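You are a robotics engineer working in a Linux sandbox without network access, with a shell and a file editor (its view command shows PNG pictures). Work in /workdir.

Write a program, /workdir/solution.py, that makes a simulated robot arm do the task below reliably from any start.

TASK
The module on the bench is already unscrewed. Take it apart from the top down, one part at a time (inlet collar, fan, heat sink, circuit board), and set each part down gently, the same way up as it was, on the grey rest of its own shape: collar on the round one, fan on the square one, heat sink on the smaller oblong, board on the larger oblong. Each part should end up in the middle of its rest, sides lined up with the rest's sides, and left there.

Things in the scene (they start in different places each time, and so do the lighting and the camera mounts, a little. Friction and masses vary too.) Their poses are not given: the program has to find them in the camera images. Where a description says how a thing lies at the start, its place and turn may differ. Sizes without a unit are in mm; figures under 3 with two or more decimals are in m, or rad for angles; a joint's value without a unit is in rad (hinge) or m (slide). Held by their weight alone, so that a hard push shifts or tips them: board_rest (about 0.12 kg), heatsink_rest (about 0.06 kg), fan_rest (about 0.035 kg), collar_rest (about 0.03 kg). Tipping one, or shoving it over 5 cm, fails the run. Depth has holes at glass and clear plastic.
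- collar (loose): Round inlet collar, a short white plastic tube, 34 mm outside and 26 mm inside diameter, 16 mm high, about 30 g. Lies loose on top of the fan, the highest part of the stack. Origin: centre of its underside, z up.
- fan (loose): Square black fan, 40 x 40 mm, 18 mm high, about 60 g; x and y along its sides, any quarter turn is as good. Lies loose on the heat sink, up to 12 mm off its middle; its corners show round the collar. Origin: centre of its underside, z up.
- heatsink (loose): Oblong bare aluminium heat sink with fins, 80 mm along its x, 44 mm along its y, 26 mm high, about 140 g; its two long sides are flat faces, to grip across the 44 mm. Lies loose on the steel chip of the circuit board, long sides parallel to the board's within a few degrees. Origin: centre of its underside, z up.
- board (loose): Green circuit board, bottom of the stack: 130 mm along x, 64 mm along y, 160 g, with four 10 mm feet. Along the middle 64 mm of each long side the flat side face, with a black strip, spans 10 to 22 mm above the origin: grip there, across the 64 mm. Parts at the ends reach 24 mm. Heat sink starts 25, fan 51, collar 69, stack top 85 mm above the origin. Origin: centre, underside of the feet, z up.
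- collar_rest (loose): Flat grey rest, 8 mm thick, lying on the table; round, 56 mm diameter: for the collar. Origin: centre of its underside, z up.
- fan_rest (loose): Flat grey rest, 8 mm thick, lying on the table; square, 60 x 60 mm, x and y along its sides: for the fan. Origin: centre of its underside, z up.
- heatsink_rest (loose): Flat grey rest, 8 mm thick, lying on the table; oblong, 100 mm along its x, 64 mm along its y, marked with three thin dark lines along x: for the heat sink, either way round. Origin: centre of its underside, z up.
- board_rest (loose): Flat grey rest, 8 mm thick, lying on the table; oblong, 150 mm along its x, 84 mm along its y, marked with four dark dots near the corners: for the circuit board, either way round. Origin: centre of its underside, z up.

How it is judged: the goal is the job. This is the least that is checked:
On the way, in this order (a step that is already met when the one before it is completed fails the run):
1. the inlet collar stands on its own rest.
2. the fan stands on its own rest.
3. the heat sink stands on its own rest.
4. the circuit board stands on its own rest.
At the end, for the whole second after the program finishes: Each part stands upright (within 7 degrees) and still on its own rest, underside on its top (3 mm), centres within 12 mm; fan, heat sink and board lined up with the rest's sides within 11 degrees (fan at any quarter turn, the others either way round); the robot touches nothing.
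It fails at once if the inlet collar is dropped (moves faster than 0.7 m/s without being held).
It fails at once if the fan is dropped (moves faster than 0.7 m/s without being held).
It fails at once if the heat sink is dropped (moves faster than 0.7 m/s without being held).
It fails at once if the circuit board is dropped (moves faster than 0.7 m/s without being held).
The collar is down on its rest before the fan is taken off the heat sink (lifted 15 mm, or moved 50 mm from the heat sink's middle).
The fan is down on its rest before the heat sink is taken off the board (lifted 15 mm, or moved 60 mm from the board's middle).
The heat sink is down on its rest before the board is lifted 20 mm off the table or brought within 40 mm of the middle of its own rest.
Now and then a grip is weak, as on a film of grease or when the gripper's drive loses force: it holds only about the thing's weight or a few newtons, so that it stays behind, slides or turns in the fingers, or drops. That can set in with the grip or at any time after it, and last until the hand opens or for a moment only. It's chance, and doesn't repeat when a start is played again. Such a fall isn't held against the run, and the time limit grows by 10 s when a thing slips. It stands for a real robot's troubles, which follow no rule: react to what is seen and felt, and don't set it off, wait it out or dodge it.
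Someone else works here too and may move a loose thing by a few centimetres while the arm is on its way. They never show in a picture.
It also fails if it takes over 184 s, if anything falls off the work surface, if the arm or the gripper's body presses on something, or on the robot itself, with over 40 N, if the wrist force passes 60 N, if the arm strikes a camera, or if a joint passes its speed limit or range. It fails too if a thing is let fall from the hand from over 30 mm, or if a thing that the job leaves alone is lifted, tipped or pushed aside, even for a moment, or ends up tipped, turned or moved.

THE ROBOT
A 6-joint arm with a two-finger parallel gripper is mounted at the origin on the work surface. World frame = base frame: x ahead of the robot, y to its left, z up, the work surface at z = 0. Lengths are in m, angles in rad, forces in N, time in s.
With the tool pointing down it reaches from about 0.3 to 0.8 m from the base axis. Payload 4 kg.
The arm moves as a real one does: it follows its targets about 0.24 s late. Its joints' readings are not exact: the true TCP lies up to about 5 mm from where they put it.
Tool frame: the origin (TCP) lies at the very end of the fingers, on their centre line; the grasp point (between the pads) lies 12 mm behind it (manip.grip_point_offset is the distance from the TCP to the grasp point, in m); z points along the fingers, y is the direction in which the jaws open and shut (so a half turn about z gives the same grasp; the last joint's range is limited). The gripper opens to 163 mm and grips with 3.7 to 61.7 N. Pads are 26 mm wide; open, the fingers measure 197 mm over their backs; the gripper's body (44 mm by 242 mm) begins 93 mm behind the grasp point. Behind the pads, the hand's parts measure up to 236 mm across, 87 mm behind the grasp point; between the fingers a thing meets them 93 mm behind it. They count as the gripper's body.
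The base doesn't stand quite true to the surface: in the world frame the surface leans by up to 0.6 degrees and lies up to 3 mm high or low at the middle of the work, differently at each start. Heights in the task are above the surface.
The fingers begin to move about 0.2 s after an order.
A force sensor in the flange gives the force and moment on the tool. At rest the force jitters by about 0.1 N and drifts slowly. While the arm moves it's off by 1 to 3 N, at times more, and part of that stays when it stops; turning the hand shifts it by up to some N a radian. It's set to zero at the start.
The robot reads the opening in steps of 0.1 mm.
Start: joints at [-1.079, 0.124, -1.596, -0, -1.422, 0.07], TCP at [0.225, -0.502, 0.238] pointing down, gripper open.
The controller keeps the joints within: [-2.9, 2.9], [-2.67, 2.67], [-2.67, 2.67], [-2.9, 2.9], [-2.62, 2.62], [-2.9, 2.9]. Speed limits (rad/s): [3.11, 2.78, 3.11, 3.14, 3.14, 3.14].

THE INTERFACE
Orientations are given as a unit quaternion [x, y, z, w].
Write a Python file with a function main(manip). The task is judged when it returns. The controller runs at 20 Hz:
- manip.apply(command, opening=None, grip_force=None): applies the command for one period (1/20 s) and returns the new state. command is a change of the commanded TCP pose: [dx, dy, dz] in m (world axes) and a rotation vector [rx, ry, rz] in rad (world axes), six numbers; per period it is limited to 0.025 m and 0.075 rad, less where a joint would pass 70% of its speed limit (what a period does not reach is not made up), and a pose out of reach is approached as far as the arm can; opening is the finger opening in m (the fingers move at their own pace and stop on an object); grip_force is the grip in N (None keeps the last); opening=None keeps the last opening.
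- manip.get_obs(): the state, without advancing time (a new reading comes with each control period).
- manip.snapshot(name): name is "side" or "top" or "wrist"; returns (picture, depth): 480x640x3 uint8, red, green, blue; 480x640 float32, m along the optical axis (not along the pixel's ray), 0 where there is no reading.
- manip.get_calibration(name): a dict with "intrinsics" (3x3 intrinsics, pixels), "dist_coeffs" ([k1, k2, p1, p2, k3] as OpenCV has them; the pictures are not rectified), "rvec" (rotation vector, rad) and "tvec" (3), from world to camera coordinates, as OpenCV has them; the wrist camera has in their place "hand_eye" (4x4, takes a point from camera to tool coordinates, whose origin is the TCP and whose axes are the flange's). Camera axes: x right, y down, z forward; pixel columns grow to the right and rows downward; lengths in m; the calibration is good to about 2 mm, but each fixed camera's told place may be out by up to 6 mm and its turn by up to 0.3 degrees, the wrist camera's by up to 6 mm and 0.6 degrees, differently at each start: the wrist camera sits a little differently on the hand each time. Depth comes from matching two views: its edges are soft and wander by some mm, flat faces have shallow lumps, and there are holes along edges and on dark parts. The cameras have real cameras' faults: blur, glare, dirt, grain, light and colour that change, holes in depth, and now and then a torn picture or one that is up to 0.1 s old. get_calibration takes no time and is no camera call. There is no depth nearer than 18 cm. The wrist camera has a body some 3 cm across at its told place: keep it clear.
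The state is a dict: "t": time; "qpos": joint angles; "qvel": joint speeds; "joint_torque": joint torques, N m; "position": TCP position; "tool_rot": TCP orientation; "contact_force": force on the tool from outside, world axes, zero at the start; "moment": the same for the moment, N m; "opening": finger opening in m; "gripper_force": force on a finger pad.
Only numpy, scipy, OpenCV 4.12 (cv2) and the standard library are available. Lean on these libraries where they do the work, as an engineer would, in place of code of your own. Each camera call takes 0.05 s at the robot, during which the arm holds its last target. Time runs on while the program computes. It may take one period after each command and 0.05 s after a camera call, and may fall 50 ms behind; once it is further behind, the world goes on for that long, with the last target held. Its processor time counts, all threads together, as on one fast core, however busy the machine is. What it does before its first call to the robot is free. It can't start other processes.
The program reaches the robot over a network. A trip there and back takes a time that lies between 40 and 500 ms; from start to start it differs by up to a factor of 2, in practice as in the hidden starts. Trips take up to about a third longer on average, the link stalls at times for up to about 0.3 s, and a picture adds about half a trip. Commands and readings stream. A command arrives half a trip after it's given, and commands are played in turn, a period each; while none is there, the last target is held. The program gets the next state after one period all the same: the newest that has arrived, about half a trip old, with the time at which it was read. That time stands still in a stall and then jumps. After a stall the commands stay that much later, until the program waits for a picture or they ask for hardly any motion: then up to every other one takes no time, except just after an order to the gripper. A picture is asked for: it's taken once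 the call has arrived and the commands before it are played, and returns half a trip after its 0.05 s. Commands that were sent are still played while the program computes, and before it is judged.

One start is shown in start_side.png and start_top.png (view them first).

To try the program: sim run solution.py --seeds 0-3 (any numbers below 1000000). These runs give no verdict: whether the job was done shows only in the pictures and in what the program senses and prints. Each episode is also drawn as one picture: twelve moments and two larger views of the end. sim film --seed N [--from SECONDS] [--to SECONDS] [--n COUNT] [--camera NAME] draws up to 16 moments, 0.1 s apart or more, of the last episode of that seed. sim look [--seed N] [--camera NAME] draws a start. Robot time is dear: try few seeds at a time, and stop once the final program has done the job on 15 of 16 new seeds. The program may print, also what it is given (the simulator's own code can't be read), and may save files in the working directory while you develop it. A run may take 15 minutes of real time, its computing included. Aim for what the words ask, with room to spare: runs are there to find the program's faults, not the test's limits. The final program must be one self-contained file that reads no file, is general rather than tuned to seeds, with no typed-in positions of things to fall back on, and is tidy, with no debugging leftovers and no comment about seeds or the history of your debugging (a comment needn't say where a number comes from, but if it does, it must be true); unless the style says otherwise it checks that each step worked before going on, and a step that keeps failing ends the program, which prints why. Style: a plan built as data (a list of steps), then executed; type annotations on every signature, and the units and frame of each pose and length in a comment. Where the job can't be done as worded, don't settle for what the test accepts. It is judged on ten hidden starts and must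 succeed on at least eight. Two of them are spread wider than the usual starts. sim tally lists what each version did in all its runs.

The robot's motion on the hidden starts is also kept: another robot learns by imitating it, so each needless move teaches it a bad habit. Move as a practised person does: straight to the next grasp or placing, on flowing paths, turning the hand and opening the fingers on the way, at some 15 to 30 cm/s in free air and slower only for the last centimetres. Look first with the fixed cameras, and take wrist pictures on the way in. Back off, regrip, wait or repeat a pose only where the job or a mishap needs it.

View /workdir/start_side.png

View /workdir/start_top.png

```bash
cd /workdir; ls -la; sim --help; sim run --help; sim look --help; sim film --help; nproc; python3 -c "import cv2,scipy,numpy,sys;print(cv2.__version__,scipy.__version__,numpy.__version__,sys.version)"; python3 -c "import matplotlib"
```

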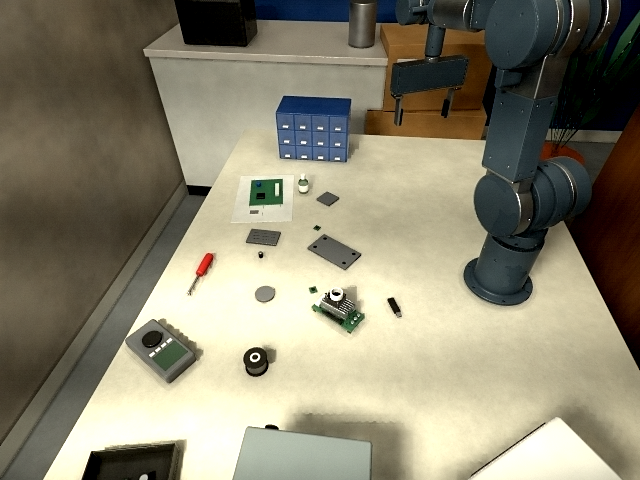

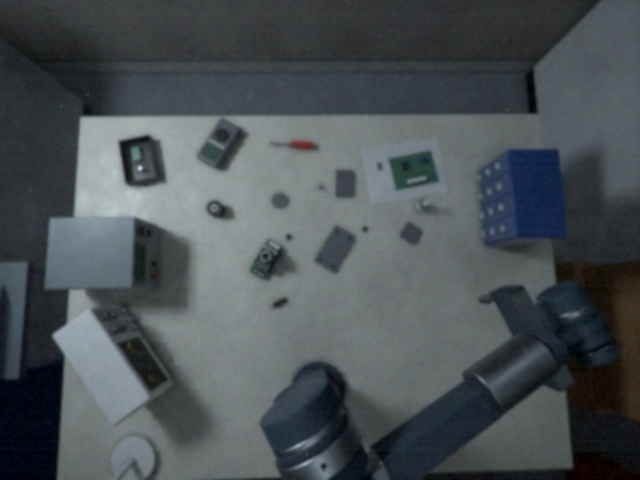

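```text
total 804
drwxr-xr-x  3 agent agent   4096 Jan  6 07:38 .
drwxr-xr-x 23 root  root    4096 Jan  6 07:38 ..
drwxr-xr-x  2 agent agent   4096 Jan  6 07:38 pics
-rw-r--r--  1 agent agent 431206 Jan  1  1970 start_side.png
-rw-r--r--  1 agent agent 373877 Jan  1  1970 start_top.png
usage: sim [-h] {run,look,film,tally} ...

positional arguments:
  {run,look,film,tally}

options:
  -h, --help            show this help message and exit
usage: sim run [-h] [--seeds SEEDS] [--film] program

positional arguments:
  program

options:
  -h, --help     show this help message and exit
  --seeds SEEDS
  --film
usage: sim look [-h] [--seed SEED] [--camera CAMERA]

options:
  -h, --help       show this help message and exit
  --seed SEED
  --camera CAMERA
usage: sim film [-h] [--seed SEED] [--from START] [--to STOP] [--n N]
                [--camera CAMERA]

options:
  -h, --help       show this help message and exit
  --seed SEED
  --from START
  --to STOP
  --n N
  --camera CAMERA
4
4.12.0 1.16.1 2.3.5 3.13.15 (main, Aug  5 2026, 12:25:43) [GCC 15.3.0]
Traceback (most recent call last):
  File "<string>", line 1, in <module>
    import matplotlib
ModuleNotFoundError: No module named 'matplotlib'
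```

```bash
cd /workdir; mkdir -p data; cat > probe.py <<'E'
import numpy as np, pickle, time, os
def main(manip):
    d={}
    o=manip.get_obs(); print(o); print([a for a in dir(manip) if not a.startswith('_')], manip.grip_point_offset)
    for n in ['side','top','wrist']:
        d[n]=(manip.snapshot(n),manip.get_calibration(n)); print(n,d[n][1],manip.get_obs()['t'])
    d['obs']=o
    for n in ['side','top']:
        d[n+'2']=(manip.snapshot(n),manip.get_calibration(n))
    k=len(os.listdir('/workdir/data'))
    pickle.dump(d,open(f'/workdir/data/p{time.time_ns()}.pkl','wb'))
E
sim run probe.py --seeds 0-5; ls data pics; sim tally
```

```text
seed 0: ran (3.16 s)
  peaks (forces smoothed over 0.04 s; joint_speed as a share of its limit): {'wrist_N': 0.02, 'joint_speed': 0.0}
  printed:
    {'t': 0.0, 'qpos': array([-1.07870288e+00,  1.24342590e-01, -1.59703869e+00,  4.99208030e-05,
           -1.42180158e+00,  7.02876723e-02]), 'qvel': array([ 0.00106587, -0.00056053, -0.0023683 , -0.00096697, -0.00148645,
           -0.00011442]), 'joint_torque': array([-9.71553478e-02, -2.85322122e+01,  2.35323080e+01, -8.52333931e-01,
            1.39547861e-02,  4.48681361e-03]), 'position': array([ 0.22495038, -0.50132527,  0.23767359]), 'tool_rot': array([ 8.39464392e-01, -5.43414117e-01, -6.84235361e-04, -4.05735121e-04]), 'contact_force': array([0., 0., 0.]), 'moment': array([-7.59758902e-05, -1.06900505e-03,  6.46652271e-04]), 'gripper_force': 0.0, 'opening': 0.16327}
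    ['PlanningError', 'apply', 'get_calibration', 'get_obs', 'grip_point_offset', 'snapshot'] 0.0115
    side {'intrinsics': array([[397.3,   0. , 322.7],
           [  0. , 397.3, 247.2],
           [  0. ,   0. ,   1. ]]), 'dist_coeffs': array([0.0292, 0.    , 0.    , 0.    , 0.    ]), 'rvec': array([ 0.22013264, -2.82176104,  1.25223915]), 'tvec': array([0.50212926, 0.12069247, 1.12586758])} 0.2667
    top {'intrinsics': array([[349.33333333,   0.        , 323.39333333],
           [  0.        , 349.33333333, 243.5       ],
           [  0.        ,   0.        ,   1.        ]]), 'dist_coeffs': array([0., 0., 0., 0., 0.]), 'rvec': array([ 2.14469482, -2.16098268,  0.13647197]), 'tvec': array([-0.01587804,  0.51611317,  1.14744026])} 0.6333
    wrist {'intrinsics': array([[267.8 ,   0.  , 308.06],
           [  0.  , 286.92, 229.94],
           [  0.  ,   0.  ,   1.  ]]), 'dist_coeffs': array([0., 0., 0., 0., 0.]), 'hand_eye': array([[-1.03036926e-03, -9.68826742e-01, -2.47737124e-01,
             7.34616051e-02],
           [ 9.99999121e-01, -7.91433562e-04, -1.06405675e-03,
            -2.00766890e-02],
           [ 8.34819157e-04, -2.47738002e-01,  9.68826706e-01,
            -1.73980245e-01],
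           [ 0.00000000e+00,  0.00000000e+00,  0.00000000e+00,
             1.00000000e+00]])} 1.0083
seed 1: ran (3.01 s)
  peaks (forces smoothed over 0.04 s; joint_speed as a share of its limit): {'wrist_N': 0.05, 'joint_speed': 0.0}
  printed:
    {'t': 0.0, 'qpos': array([-1.07870238e+00,  1.24342927e-01, -1.59600976e+00,  4.26425292e-05,
           -1.42179967e+00,  7.03026479e-02]), 'qvel': array([-2.80133950e-04,  4.18274751e-04, -2.63333971e-03,  3.35264319e-05,
            2.86052717e-03,  2.11991779e-03]), 'joint_torque': array([ 2.08710192e-01, -3.71277299e+01,  3.02808835e+01, -8.25483634e-01,
            2.29771076e-02,  1.04122728e-02]), 'position': array([ 0.22515232, -0.50170661,  0.2381918 ]), 'tool_rot': array([ 8.39460992e-01, -5.43419878e-01, -2.34839379e-04, -1.53657664e-04]), 'contact_force': array([0., 0., 0.]), 'moment': array([0.01239038, 0.00825977, 0.00466883]), 'gripper_force': 0.0, 'opening': 0.16327}
    ['PlanningError', 'apply', 'get_calibration', 'get_obs', 'grip_point_offset', 'snapshot'] 0.0115
    side {'intrinsics': array([[397.3,   0. , 322.7],
           [  0. , 397.3, 247.2],
           [  0. ,   0. ,   1. ]]), 'dist_coeffs': array([0.0292, 0.    , 0.    , 0.    , 0.    ]), 'rvec': array([ 0.15927986, -2.82075085,  1.24572294]), 'tvec': array([0.50484384, 0.09174552, 1.14927204])} 0.2417
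    top {'intrinsics': array([[349.33333333,   0.        , 323.39333333],
           [  0.        , 349.33333333, 243.5       ],
           [  0.        ,   0.        ,   1.        ]]), 'dist_coeffs': array([0., 0., 0., 0., 0.]), 'rvec': array([ 2.13122447, -2.17475217,  0.13934411]), 'tvec': array([0.00559126, 0.51213307, 1.16725583])} 0.5917
    wrist {'intrinsics': array([[267.8 ,   0.  , 308.06],
           [  0.  , 286.92, 229.94],
           [  0.  ,   0.  ,   1.  ]]), 'dist_coeffs': array([0., 0., 0., 0., 0.]), 'hand_eye': array([[-1.03036926e-03, -9.68826742e-01, -2.47737124e-01,
             7.34615119e-02],
           [ 9.99999121e-01, -7.91433562e-04, -1.06405675e-03,
            -2.00757875e-02],
           [ 8.34819157e-04, -2.47738002e-01,  9.68826706e-01,
            -1.73980801e-01],
           [ 0.00000000e+00,  0.00000000e+00,  0.00000000e+00,
             1.00000000e+00]])} 0.925
seed 2: ran (3.01 s)
  peaks (forces smoothed over 0.04 s; joint_speed as a share of its limit): {'wrist_N': 0.02, 'joint_speed': 0.0}
  printed:
    {'t': 0.0, 'qpos': array([-1.07868850e+00,  1.24347943e-01, -1.59704326e+00,  4.96624519e-05,
           -1.42180626e+00,  7.03074123e-02]), 'qvel': array([-0.00055137, -0.00100972,  0.0009022 ,  0.00093854,  0.00207318,
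           -0.00158538]), 'joint_torque': array([-1.63270281e-01, -2.85453166e+01,  2.35338306e+01, -8.58542352e-01,
            1.40171268e-02, -8.01656570e-03]), 'position': array([ 0.2249557 , -0.50131869,  0.23766837]), 'tool_rot': array([ 8.39462942e-01, -5.43416345e-01, -6.90697607e-04, -4.09139317e-04]), 'contact_force': array([0., 0., 0.]), 'moment': array([-0.00019021,  0.00180005,  0.00135741]), 'gripper_force': 0.0, 'opening': 0.16327}
    ['PlanningError', 'apply', 'get_calibration', 'get_obs', 'grip_point_offset', 'snapshot'] 0.0115
    side {'intrinsics': array([[397.3,   0. , 322.7],
           [  0. , 397.3, 247.2],
           [  0. ,   0. ,   1. ]]), 'dist_coeffs': array([0.0292, 0.    , 0.    , 0.    , 0.    ]), 'rvec': array([ 0.21883493, -2.81367966,  1.23022485]), 'tvec': array([0.51717597, 0.1190499 , 1.15503338])} 0.25
    top {'intrinsics': array([[349.33333333,   0.        , 323.39333333],
           [  0.        , 349.33333333, 243.5       ],
           [  0.        ,   0.        ,   1.        ]]), 'dist_coeffs': array([0., 0., 0., 0., 0.]), 'rvec': array([ 2.17662961, -2.14246328,  0.16760008]), 'tvec': array([-0.02674123,  0.51778536,  1.16779159])} 0.5917
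    wrist {'intrinsics': array([[267.8 ,   0.  , 308.06],
           [  0.  , 286.92, 229.94],
           [  0.  ,   0.  ,   1.  ]]), 'dist_coeffs': array([0., 0., 0., 0., 0.]), 'hand_eye': array([[-1.03036926e-03, -9.68826742e-01, -2.47737124e-01,
             7.34621599e-02],
           [ 9.99999121e-01, -7.91433562e-04, -1.06405675e-03,
            -2.00838333e-02],
           [ 8.34819157e-04, -2.47738002e-01,  9.68826706e-01,
            -1.73977118e-01],
           [ 0.00000000e+00,  0.00000000e+00,  0.00000000e+00,
             1.00000000e+00]])} 0.9333
seed 3: ran (3.5 s)
  peaks (forces smoothed over 0.04 s; joint_speed as a share of its limit): {'wrist_N': 0.05, 'joint_speed': 0.0}
  printed:
    {'t': 0.0, 'qpos': array([-1.07869213e+00,  1.24344365e-01, -1.59704793e+00,  4.98339362e-05,
           -1.42179055e+00,  7.02999098e-02]), 'qvel': array([-1.01279906e-03,  1.14236751e-03,  1.12167069e-04,  1.50433362e-03,
           -9.73499439e-05, -1.07178853e-03]), 'joint_torque': array([-2.70267904e-01, -3.73846725e+01,  2.34884873e+01, -8.58458458e-01,
            2.22520416e-03, -1.60533618e-03]), 'position': array([ 0.22495565, -0.50132269,  0.23766797]), 'tool_rot': array([ 8.39463992e-01, -5.43414734e-01, -6.84252150e-04, -4.05684847e-04]), 'contact_force': array([0., 0., 0.]), 'moment': array([-0.00975426,  0.00152778,  0.00743591]), 'gripper_force': 0.0, 'opening': 0.16327}
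    ['PlanningError', 'apply', 'get_calibration', 'get_obs', 'grip_point_offset', 'snapshot'] 0.0115
    side {'intrinsics': array([[397.3,   0. , 322.7],
           [  0. , 397.3, 247.2],
           [  0. ,   0. ,   1. ]]), 'dist_coeffs': array([0.0292, 0.    , 0.    , 0.    , 0.    ]), 'rvec': array([ 0.1979433 , -2.78790279,  1.29167679]), 'tvec': array([0.48775663, 0.12441162, 1.13549345])} 0.3167
    top {'intrinsics': array([[349.33333333,   0.        , 323.39333333],
           [  0.        , 349.33333333, 243.5       ],
           [  0.        ,   0.        ,   1.        ]]), 'dist_coeffs': array([0., 0., 0., 0., 0.]), 'rvec': array([ 2.18159247, -2.13238997,  0.11061024]), 'tvec': array([-0.00467869,  0.49481325,  1.17678166])} 0.7583
    wrist {'intrinsics': array([[267.8 ,   0.  , 308.06],
           [  0.  , 286.92, 229.94],
           [  0.  ,   0.  ,   1.  ]]), 'dist_coeffs': array([0., 0., 0., 0., 0.]), 'hand_eye': array([[-1.03036926e-03, -9.68826742e-01, -2.47737124e-01,
             7.34615654e-02],
           [ 9.99999121e-01, -7.91433562e-04, -1.06405675e-03,
            -2.00793396e-02],
           [ 8.34819157e-04, -2.47738002e-01,  9.68826706e-01,
            -1.73981158e-01],
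           [ 0.00000000e+00,  0.00000000e+00,  0.00000000e+00,
             1.00000000e+00]])} 1.2
seed 4: ran (3.34 s)
  peaks (forces smoothed over 0.04 s; joint_speed as a share of its limit): {'wrist_N': 0.01, 'joint_speed': 0.0}
  printed:
    {'t': 0.0, 'qpos': array([-1.07870032e+00,  1.24350166e-01, -1.59704382e+00,  5.20351271e-05,
           -1.42179770e+00,  7.02993262e-02]), 'qvel': array([-0.00021932,  0.00055097, -0.00081037, -0.00118584, -0.00099685,
            0.00042963]), 'joint_torque': array([ 1.75556469e-01, -2.87048592e+01,  2.35064744e+01, -8.26360886e-01,
           -6.47831471e-03, -6.06610946e-03]), 'position': array([ 0.22495168, -0.50132322,  0.23766674]), 'tool_rot': array([ 8.39461832e-01, -5.43418065e-01, -6.87595637e-04, -4.08776618e-04]), 'contact_force': array([0., 0., 0.]), 'moment': array([ 0.00173033, -0.00323629,  0.01514425]), 'gripper_force': 0.0, 'opening': 0.16327}
    ['PlanningError', 'apply', 'get_calibration', 'get_obs', 'grip_point_offset', 'snapshot'] 0.0115
    side {'intrinsics': array([[397.3,   0. , 322.7],
           [  0. , 397.3, 247.2],
           [  0. ,   0. ,   1. ]]), 'dist_coeffs': array([0.0292, 0.    , 0.    , 0.    , 0.    ]), 'rvec': array([ 0.14330139, -2.85086663,  1.24419988]), 'tvec': array([0.48331988, 0.11108724, 1.15505245])} 0.2917
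    top {'intrinsics': array([[349.33333333,   0.        , 323.39333333],
           [  0.        , 349.33333333, 243.5       ],
           [  0.        ,   0.        ,   1.        ]]), 'dist_coeffs': array([0., 0., 0., 0., 0.]), 'rvec': array([ 2.15682098, -2.13320062,  0.13146951]), 'tvec': array([-0.00546941,  0.51668818,  1.17125999])} 0.7
    wrist {'intrinsics': array([[267.8 ,   0.  , 308.06],
           [  0.  , 286.92, 229.94],
           [  0.  ,   0.  ,   1.  ]]), 'dist_coeffs': array([0., 0., 0., 0., 0.]), 'hand_eye': array([[-1.03036926e-03, -9.68826742e-01, -2.47737124e-01,
             7.34613496e-02],
           [ 9.99999121e-01, -7.91433562e-04, -1.06405675e-03,
            -2.00724488e-02],
           [ 8.34819157e-04, -2.47738002e-01,  9.68826706e-01,
            -1.73981308e-01],
           [ 0.00000000e+00,  0.00000000e+00,  0.00000000e+00,
             1.00000000e+00]])} 1.1083
seed 5: ran (2.88 s)
  peaks (forces smoothed over 0.04 s; joint_speed as a share of its limit): {'wrist_N': 0.03, 'joint_speed': 0.0}
  printed:
    {'t': 0.0, 'qpos': array([-1.07869340e+00,  1.24340657e-01, -1.59704667e+00,  4.03848562e-05,
           -1.42179833e+00,  7.02922721e-02]), 'qvel': array([ 7.70511960e-04,  2.37994895e-03, -8.63212915e-04, -1.72773585e-03,
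            1.00271052e-03, -7.61325020e-06]), 'joint_torque': array([-1.58988219e-01, -2.84878029e+01,  2.35332783e+01, -8.46964096e-01,
            7.01624000e-03,  5.20706976e-03]), 'position': array([ 0.22495132, -0.50132286,  0.23767114]), 'tool_rot': array([ 8.39466104e-01, -5.43411470e-01, -6.87742246e-04, -4.02279059e-04]), 'contact_force': array([0., 0., 0.]), 'moment': array([-0.01457469, -0.00512608, -0.00124342]), 'gripper_force': 0.0, 'opening': 0.16327}
    ['PlanningError', 'apply', 'get_calibration', 'get_obs', 'grip_point_offset', 'snapshot'] 0.0115
    side {'intrinsics': array([[397.3,   0. , 322.7],
           [  0. , 397.3, 247.2],
           [  0. ,   0. ,   1. ]]), 'dist_coeffs': array([0.0292, 0.    , 0.    , 0.    , 0.    ]), 'rvec': array([ 0.1627295 , -2.80143627,  1.24695817]), 'tvec': array([0.49925175, 0.1116265 , 1.14231569])} 0.2333
    top {'intrinsics': array([[349.33333333,   0.        , 323.39333333],
           [  0.        , 349.33333333, 243.5       ],
           [  0.        ,   0.        ,   1.        ]]), 'dist_coeffs': array([0., 0., 0., 0., 0.]), 'rvec': array([ 2.14416648, -2.17788792,  0.14571822]), 'tvec': array([-0.00869964,  0.504513  ,  1.15922043])} 0.5417
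    wrist {'intrinsics': array([[267.8 ,   0.  , 308.06],
           [  0.  , 286.92, 229.94],
           [  0.  ,   0.  ,   1.  ]]), 'dist_coeffs': array([0., 0., 0., 0., 0.]), 'hand_eye': array([[-1.03036926e-03, -9.68826742e-01, -2.47737124e-01,
             7.34621841e-02],
           [ 9.99999121e-01, -7.91433562e-04, -1.06405675e-03,
            -2.00847987e-02],
           [ 8.34819157e-04, -2.47738002e-01,  9.68826706e-01,
            -1.73977092e-01],
           [ 0.00000000e+00,  0.00000000e+00,  0.00000000e+00,
             1.00000000e+00]])} 0.8583
6 run
data:
p1799221159302888141.pkl
p1799221159379957846.pkl
p1799221159398813715.pkl
p1799221159472373131.pkl
p1799221163817319292.pkl
p1799221163931980185.pkl

pics:
version 1, probe.py: 6 runs, on seeds 0-5; peak wrist force 0 N, highest fall 0 mm, largest shift of a thing to be left alone 0 mm
The program as it stands hasn't run.
```

```bash
cd /workdir; cat > v.py <<'E'
import pickle,glob,cv2,numpy as np
def ortho(img,dep,c,z=0.008,res=0.001):
    xs=np.arange(0.85,0.2,-res); ys=np.arange(0.45,-0.45,-res)
    X,Y=np.meshgrid(xs,ys,indexing='ij')
    P=np.stack([X,Y,np.full_like(X,z)],-1).reshape(-1,3)
    uv=cv2.projectPoints(P,c['rvec'],c['tvec'],c['intrinsics'],c['dist_coeffs'])[0].reshape(*X.shape,2).astype(np.float32)
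    v,u=np.mgrid[:480,:640]
    n=cv2.undistortPoints(np.stack([u,v],-1).reshape(-1,1,2).astype(np.float32),c['intrinsics'],c['dist_coeffs']).reshape(480,640,2)
    pc=np.dstack([n*dep[...,None],dep]); R=cv2.Rodrigues(c['rvec'])[0]
    pw=(pc-c['tvec'])@R
    h=cv2.applyColorMap(np.clip((pw[...,2]+0.015)/0.05*255,0,255).astype(np.uint8),cv2.COLORMAP_JET); h[dep==0]=0
    return cv2.remap(img[...,::-1],uv,None,cv2.INTER_CUBIC),cv2.remap(h,uv,None,cv2.INTER_NEAREST)
for i,f in enumerate(sorted(glob.glob('data/p*.pkl'))):
    d=pickle.load(open(f,'rb'))
    a=[np.hstack(ortho(*d[n][0],d[n][1])) for n in['side','top']]
    cv2.imwrite(f'o{i}.png',np.vstack(a))
    if i==0: cv2.imwrite('w.png',d['wrist'][0][0][...,::-1])
ims=[]
for i,f in enumerate(sorted(glob.glob('data/p*.pkl'))):
    d=pickle.load(open(f,'rb')); ims.append(np.hstack([d[n][0][0][...,::-1] for n in['side','top','wrist']]))
cv2.imwrite('all0.png',np.vstack(ims[:3]));cv2.imwrite('all1.png',np.vstack(ims[3:]))
E
python3 v.py
```

View /workdir/all0.png

View /workdir/all1.png

View /workdir/o0.png

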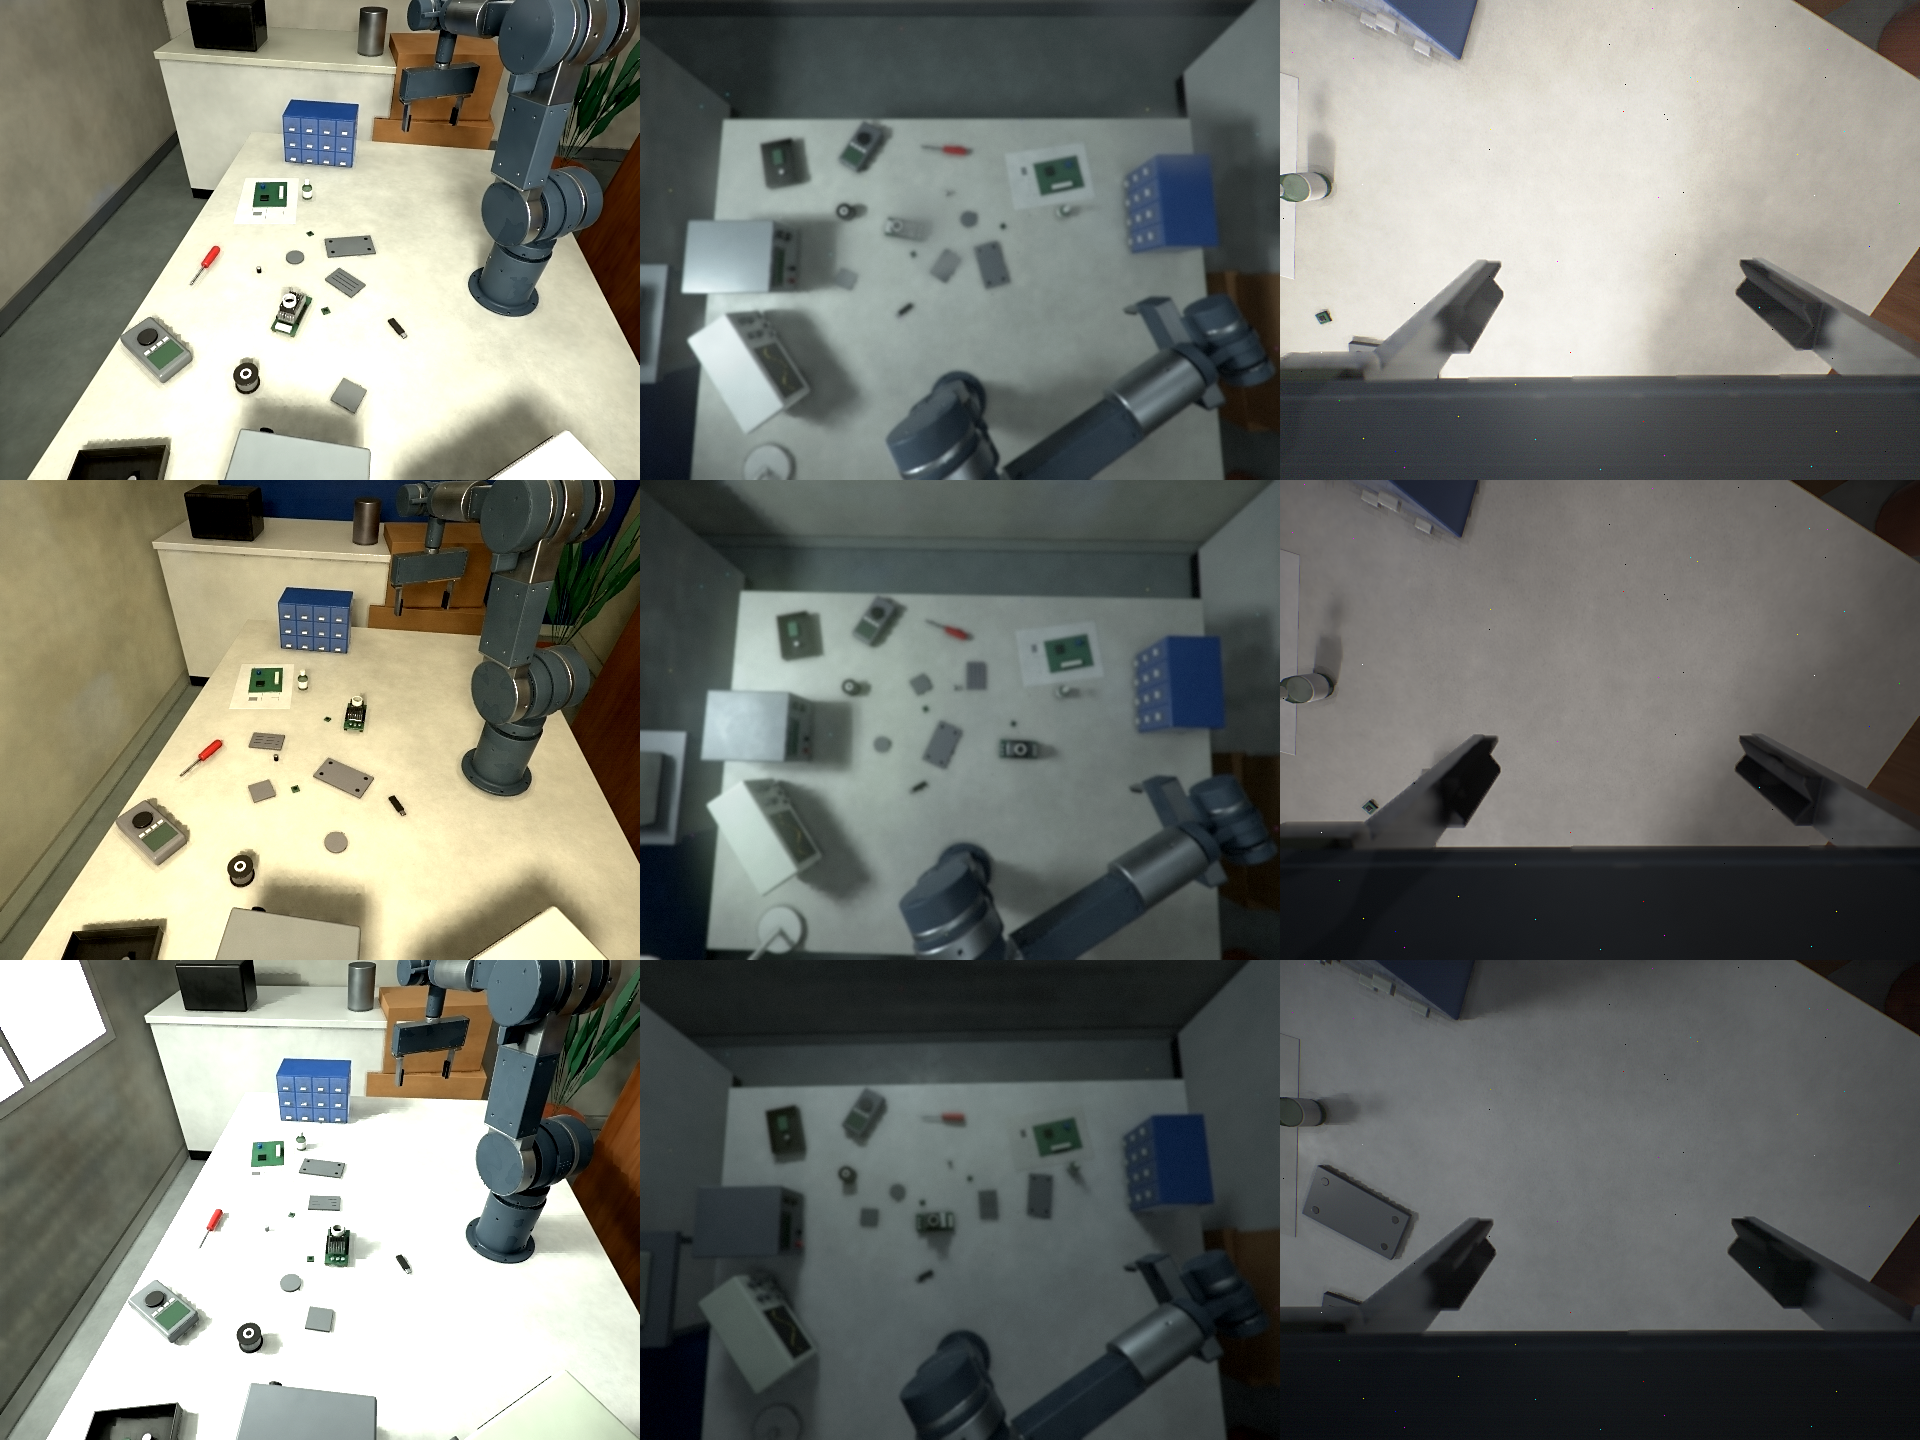

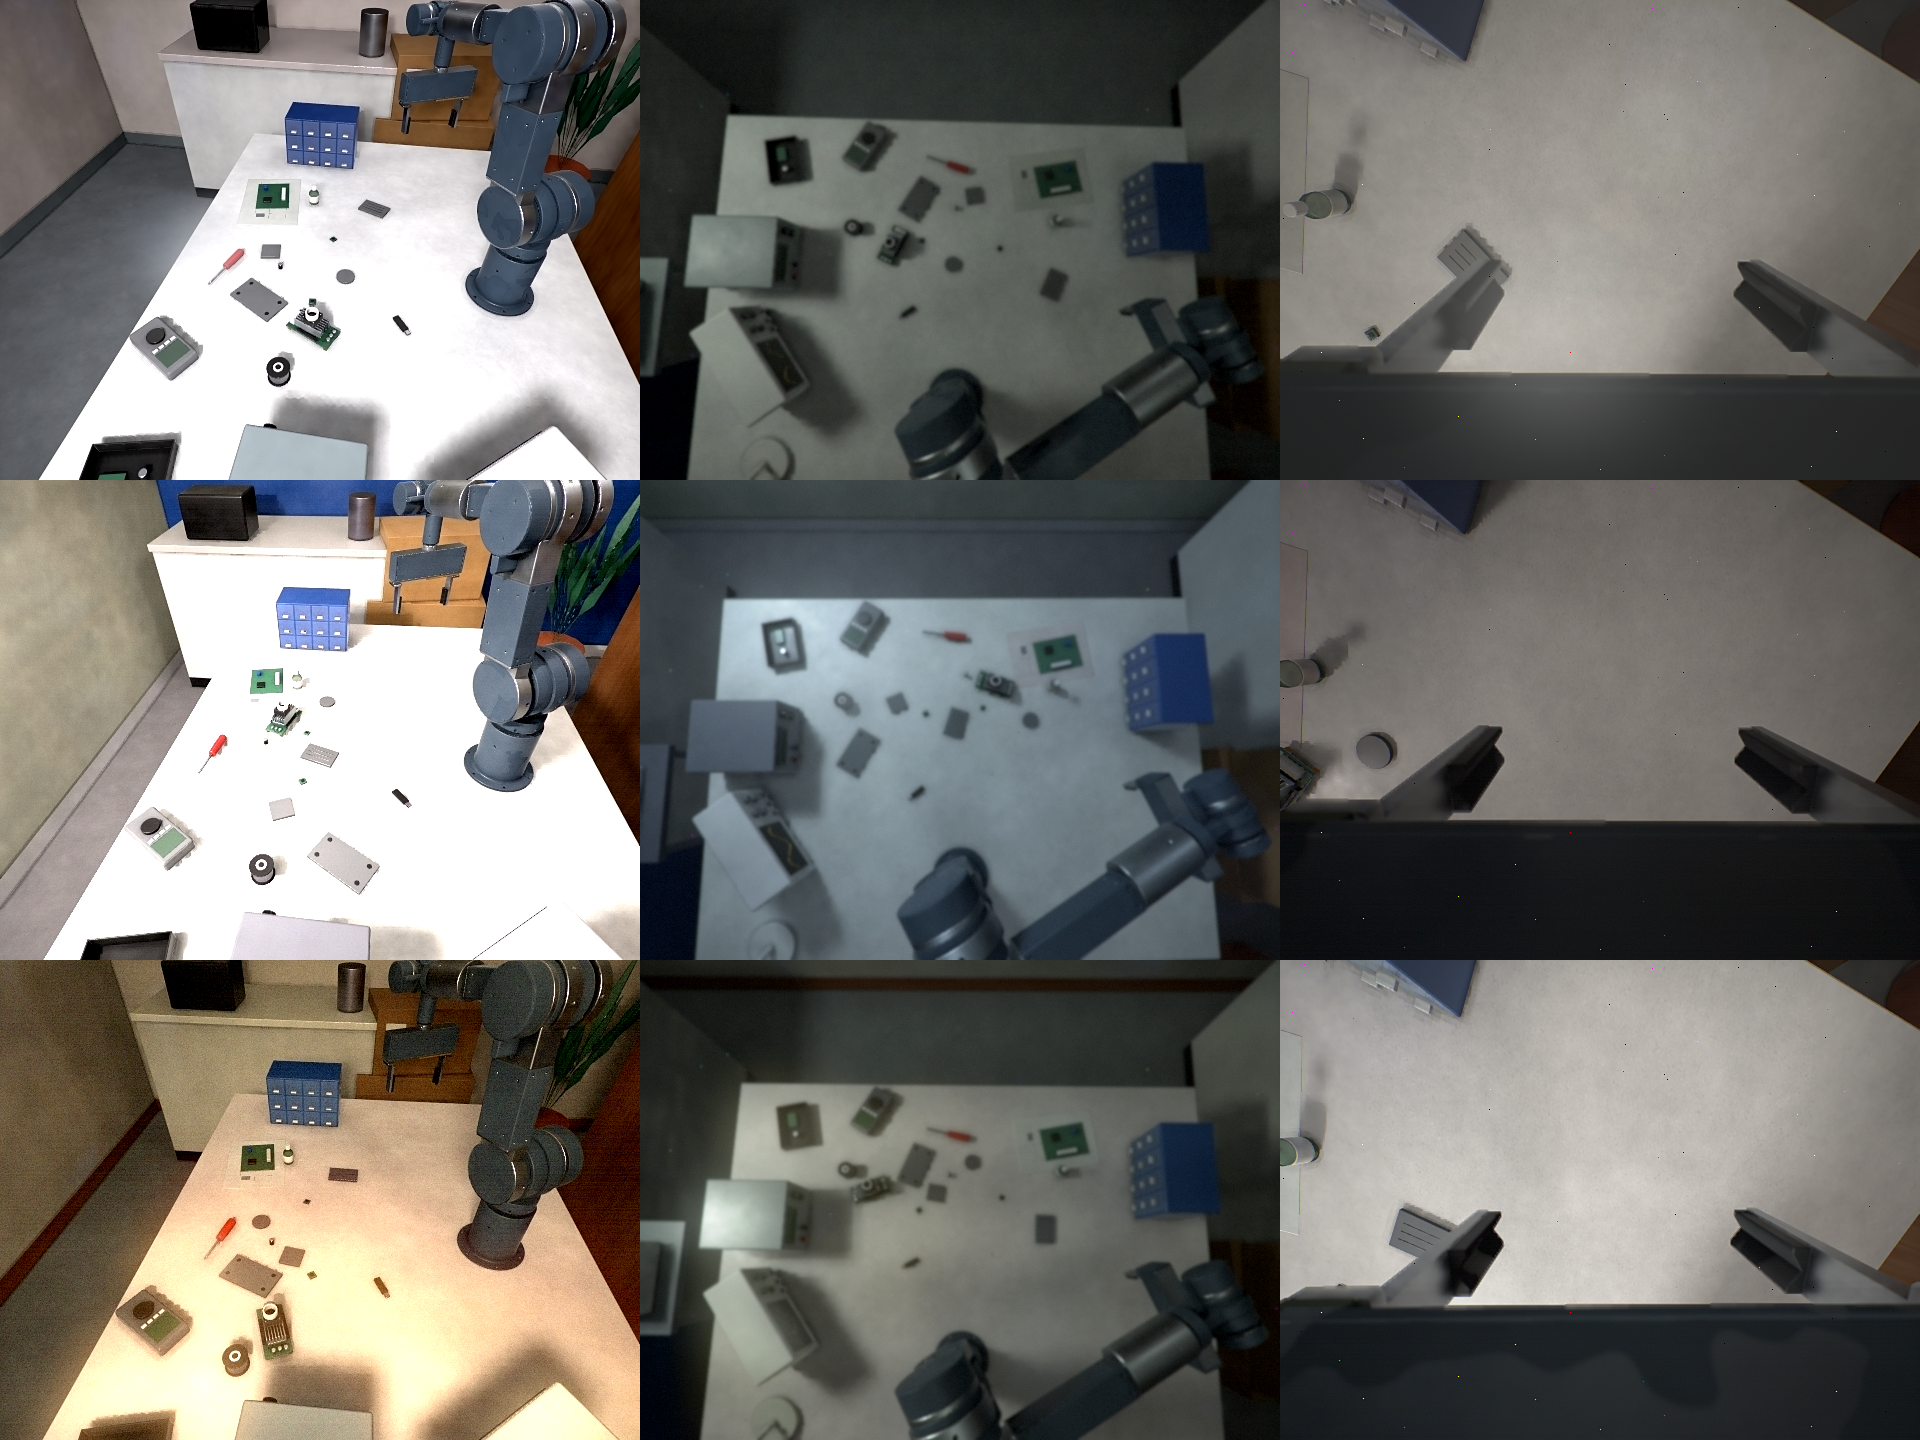

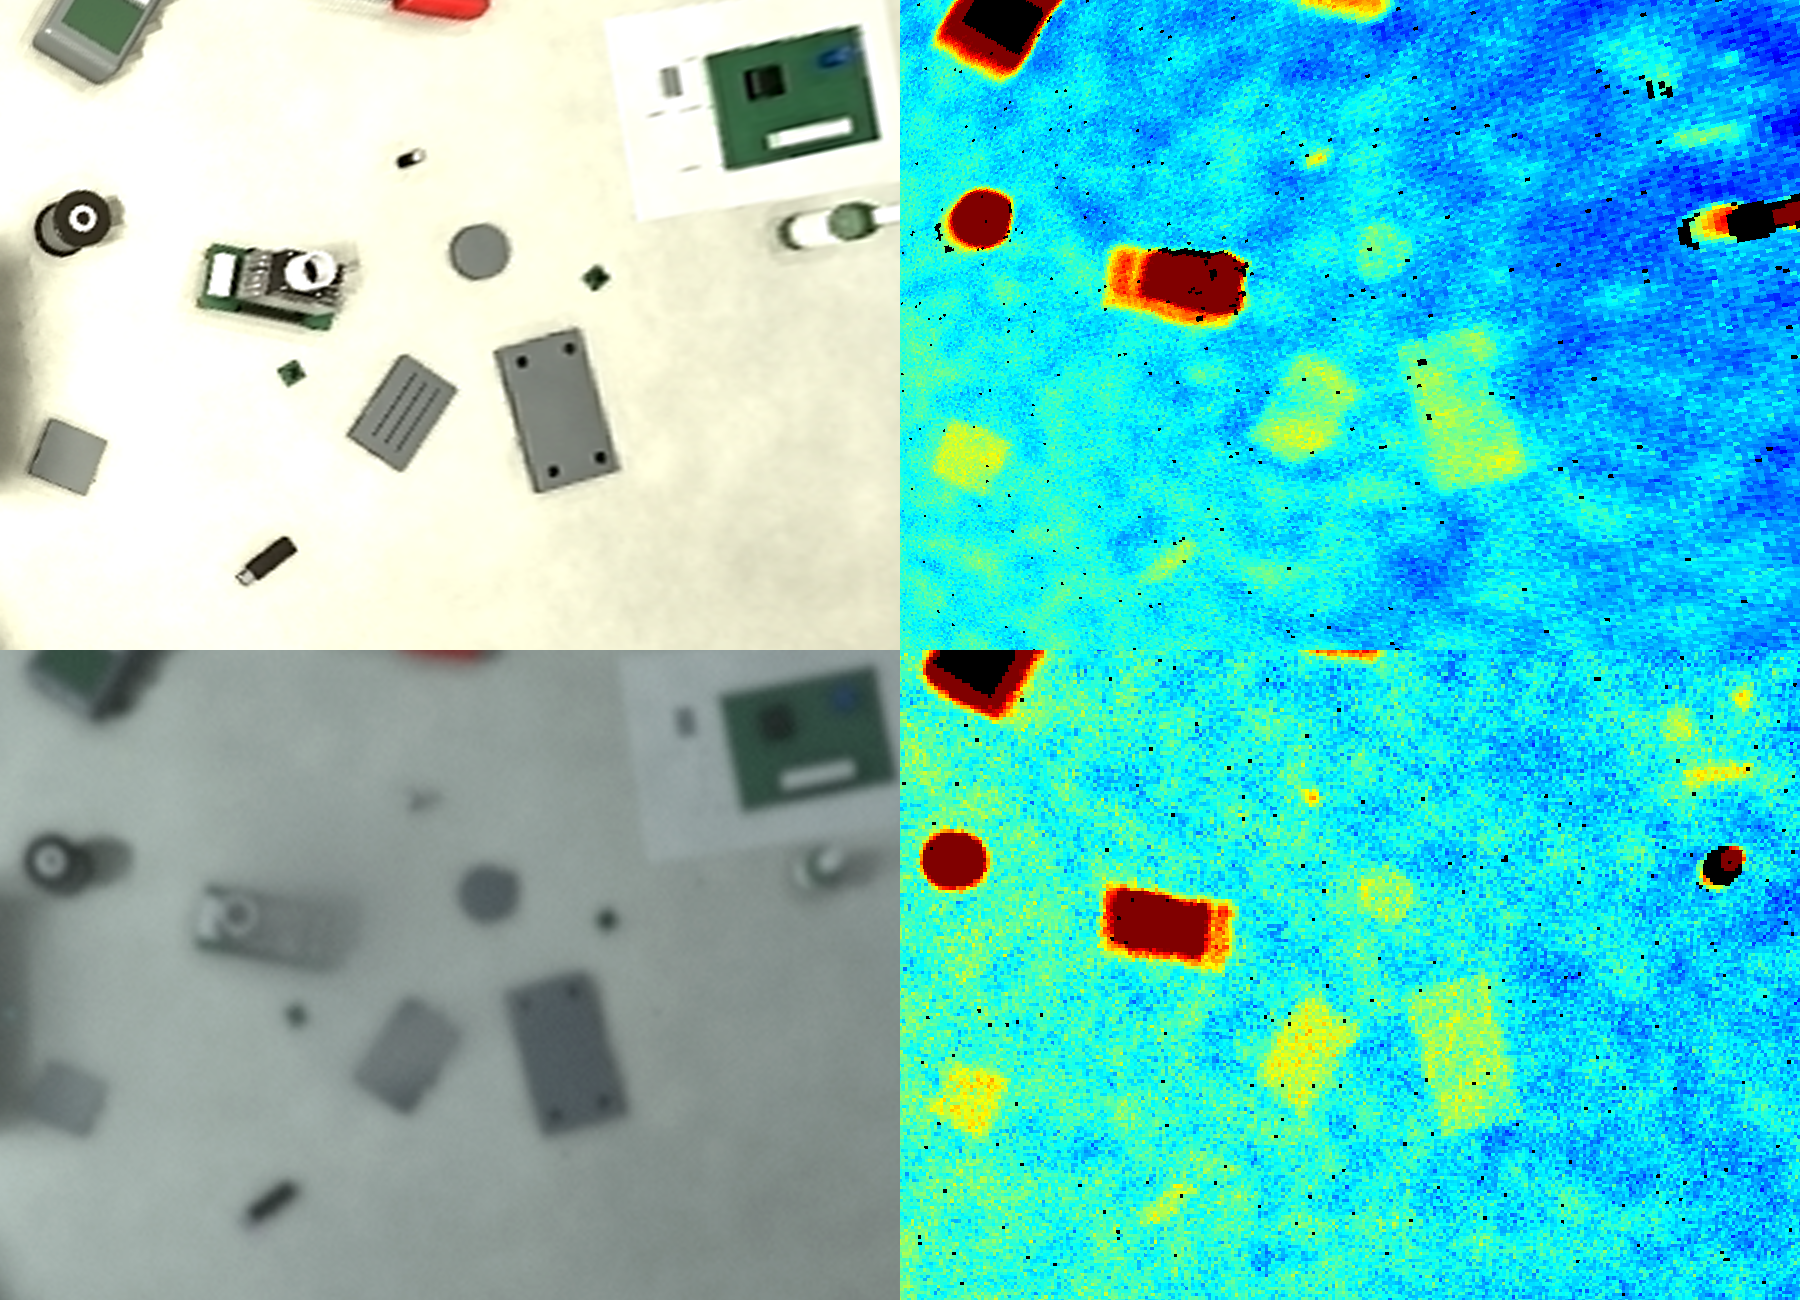

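```bash
cd /workdir; cat > c1.py <<'E'
import numpy as np, cv2, time
CELL=0.003; X0,Y0=0.15,-0.66; NX,NY=256,440
def cloud(dep,c):
    v,u=np.mgrid[:480,:640]
    n=cv2.undistortPoints(np.stack([u,v],-1).reshape(-1,1,2).astype(np.float32),c['intrinsics'],c['dist_coeffs']).reshape(480,640,2)
    pc=np.dstack([n*dep[...,None],dep]); R=cv2.Rodrigues(c['rvec'])[0]
    return ((pc-c['tvec'])@R)[dep>0]
def hmap(P):
    P=P[(P[:,0]>X0)&(P[:,0]<X0+CELL*(NX-1))&(P[:,1]>Y0)&(P[:,1]<Y0+CELL*(NY-1))]
    Q=P[np.abs(P[:,2])<0.03][::5]; A=np.c_[Q[:,:2],np.ones(len(Q))]; k=np.ones(len(Q),bool)
    for t in (.01,.005,.004,.003):
        co=np.linalg.lstsq(A[k],Q[k,2],rcond=None)[0]; k=np.abs(A@co-Q[:,2])<t
    h=P[:,2]-P[:,:2]@co[:2]-co[2]
    i=np.rint((P[:,0]-X0)/CELL).astype(int); j=np.rint((P[:,1]-Y0)/CELL).astype(int)
    H=np.full((NX,NY),-1,np.float32); np.maximum.at(H,(i,j),h)
    D=cv2.dilate(H,np.ones((3,3))); H=np.where(H<-.5,D,H)
    return H,co
if __name__=='__main__':
    import pickle,glob
    o=[]
    for f in sorted(glob.glob('data/p*.pkl')):
        d=pickle.load(open(f,'rb')); r=[]
        for n in['side','top']:
            t=time.time();H,co=hmap(cloud(d[n][0][1],d[n][1])); print(n,co.round(4),time.time()-t)
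            h=cv2.applyColorMap(np.clip((H+0.006)/0.024*255,0,255).astype(np.uint8),cv2.COLORMAP_JET); h[H<-.5]=0;r.append(h[::-1,::-1])
        h=cv2.applyColorMap(np.clip((H)/0.2*255,0,255).astype(np.uint8),cv2.COLORMAP_JET); r.append(h[::-1,::-1])
        o.append(np.hstack(r))
    cv2.imwrite('h.png',np.vstack(o))
    cv2.imwrite('w.png',np.vstack([np.hstack([cv2.resize((pickle.load(open(f,'rb'))['wrist'][0][0][220:380,a:a+160,::-1]),None,fx=3,fy=3,interpolation=cv2.INTER_CUBIC) for f in sorted(glob.glob('data/p*.pkl'))[:4]]) for a in (110,420)]))
E
python3 c1.py
```

View /workdir/h.png

View /workdir/w.png

```text
side [-0.0046  0.0078  0.004 ] 0.07308530807495117
top [-0.0007  0.0072  0.0046] 0.05235767364501953
side [ 0.0109 -0.0025 -0.0052] 0.05086541175842285
top [ 0.0098 -0.0004 -0.0091] 0.04956340789794922
side [-0.01   -0.0019  0.0018] 0.04784870147705078
top [-0.0093  0.0045  0.0014] 0.04705357551574707
side [ 0.0072  0.0087 -0.0105] 0.047666311264038086
top [0.0051 0.0072 0.0026] 0.04651069641113281
side [ 0.0007  0.0114 -0.005 ] 0.04739546775817871
top [-0.0001  0.0093  0.0002] 0.046817779541015625
side [-0.0084  0.0007  0.003 ] 0.046800851821899414
top [-0.0071 -0.0018  0.0081] 0.048142433166503906
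```

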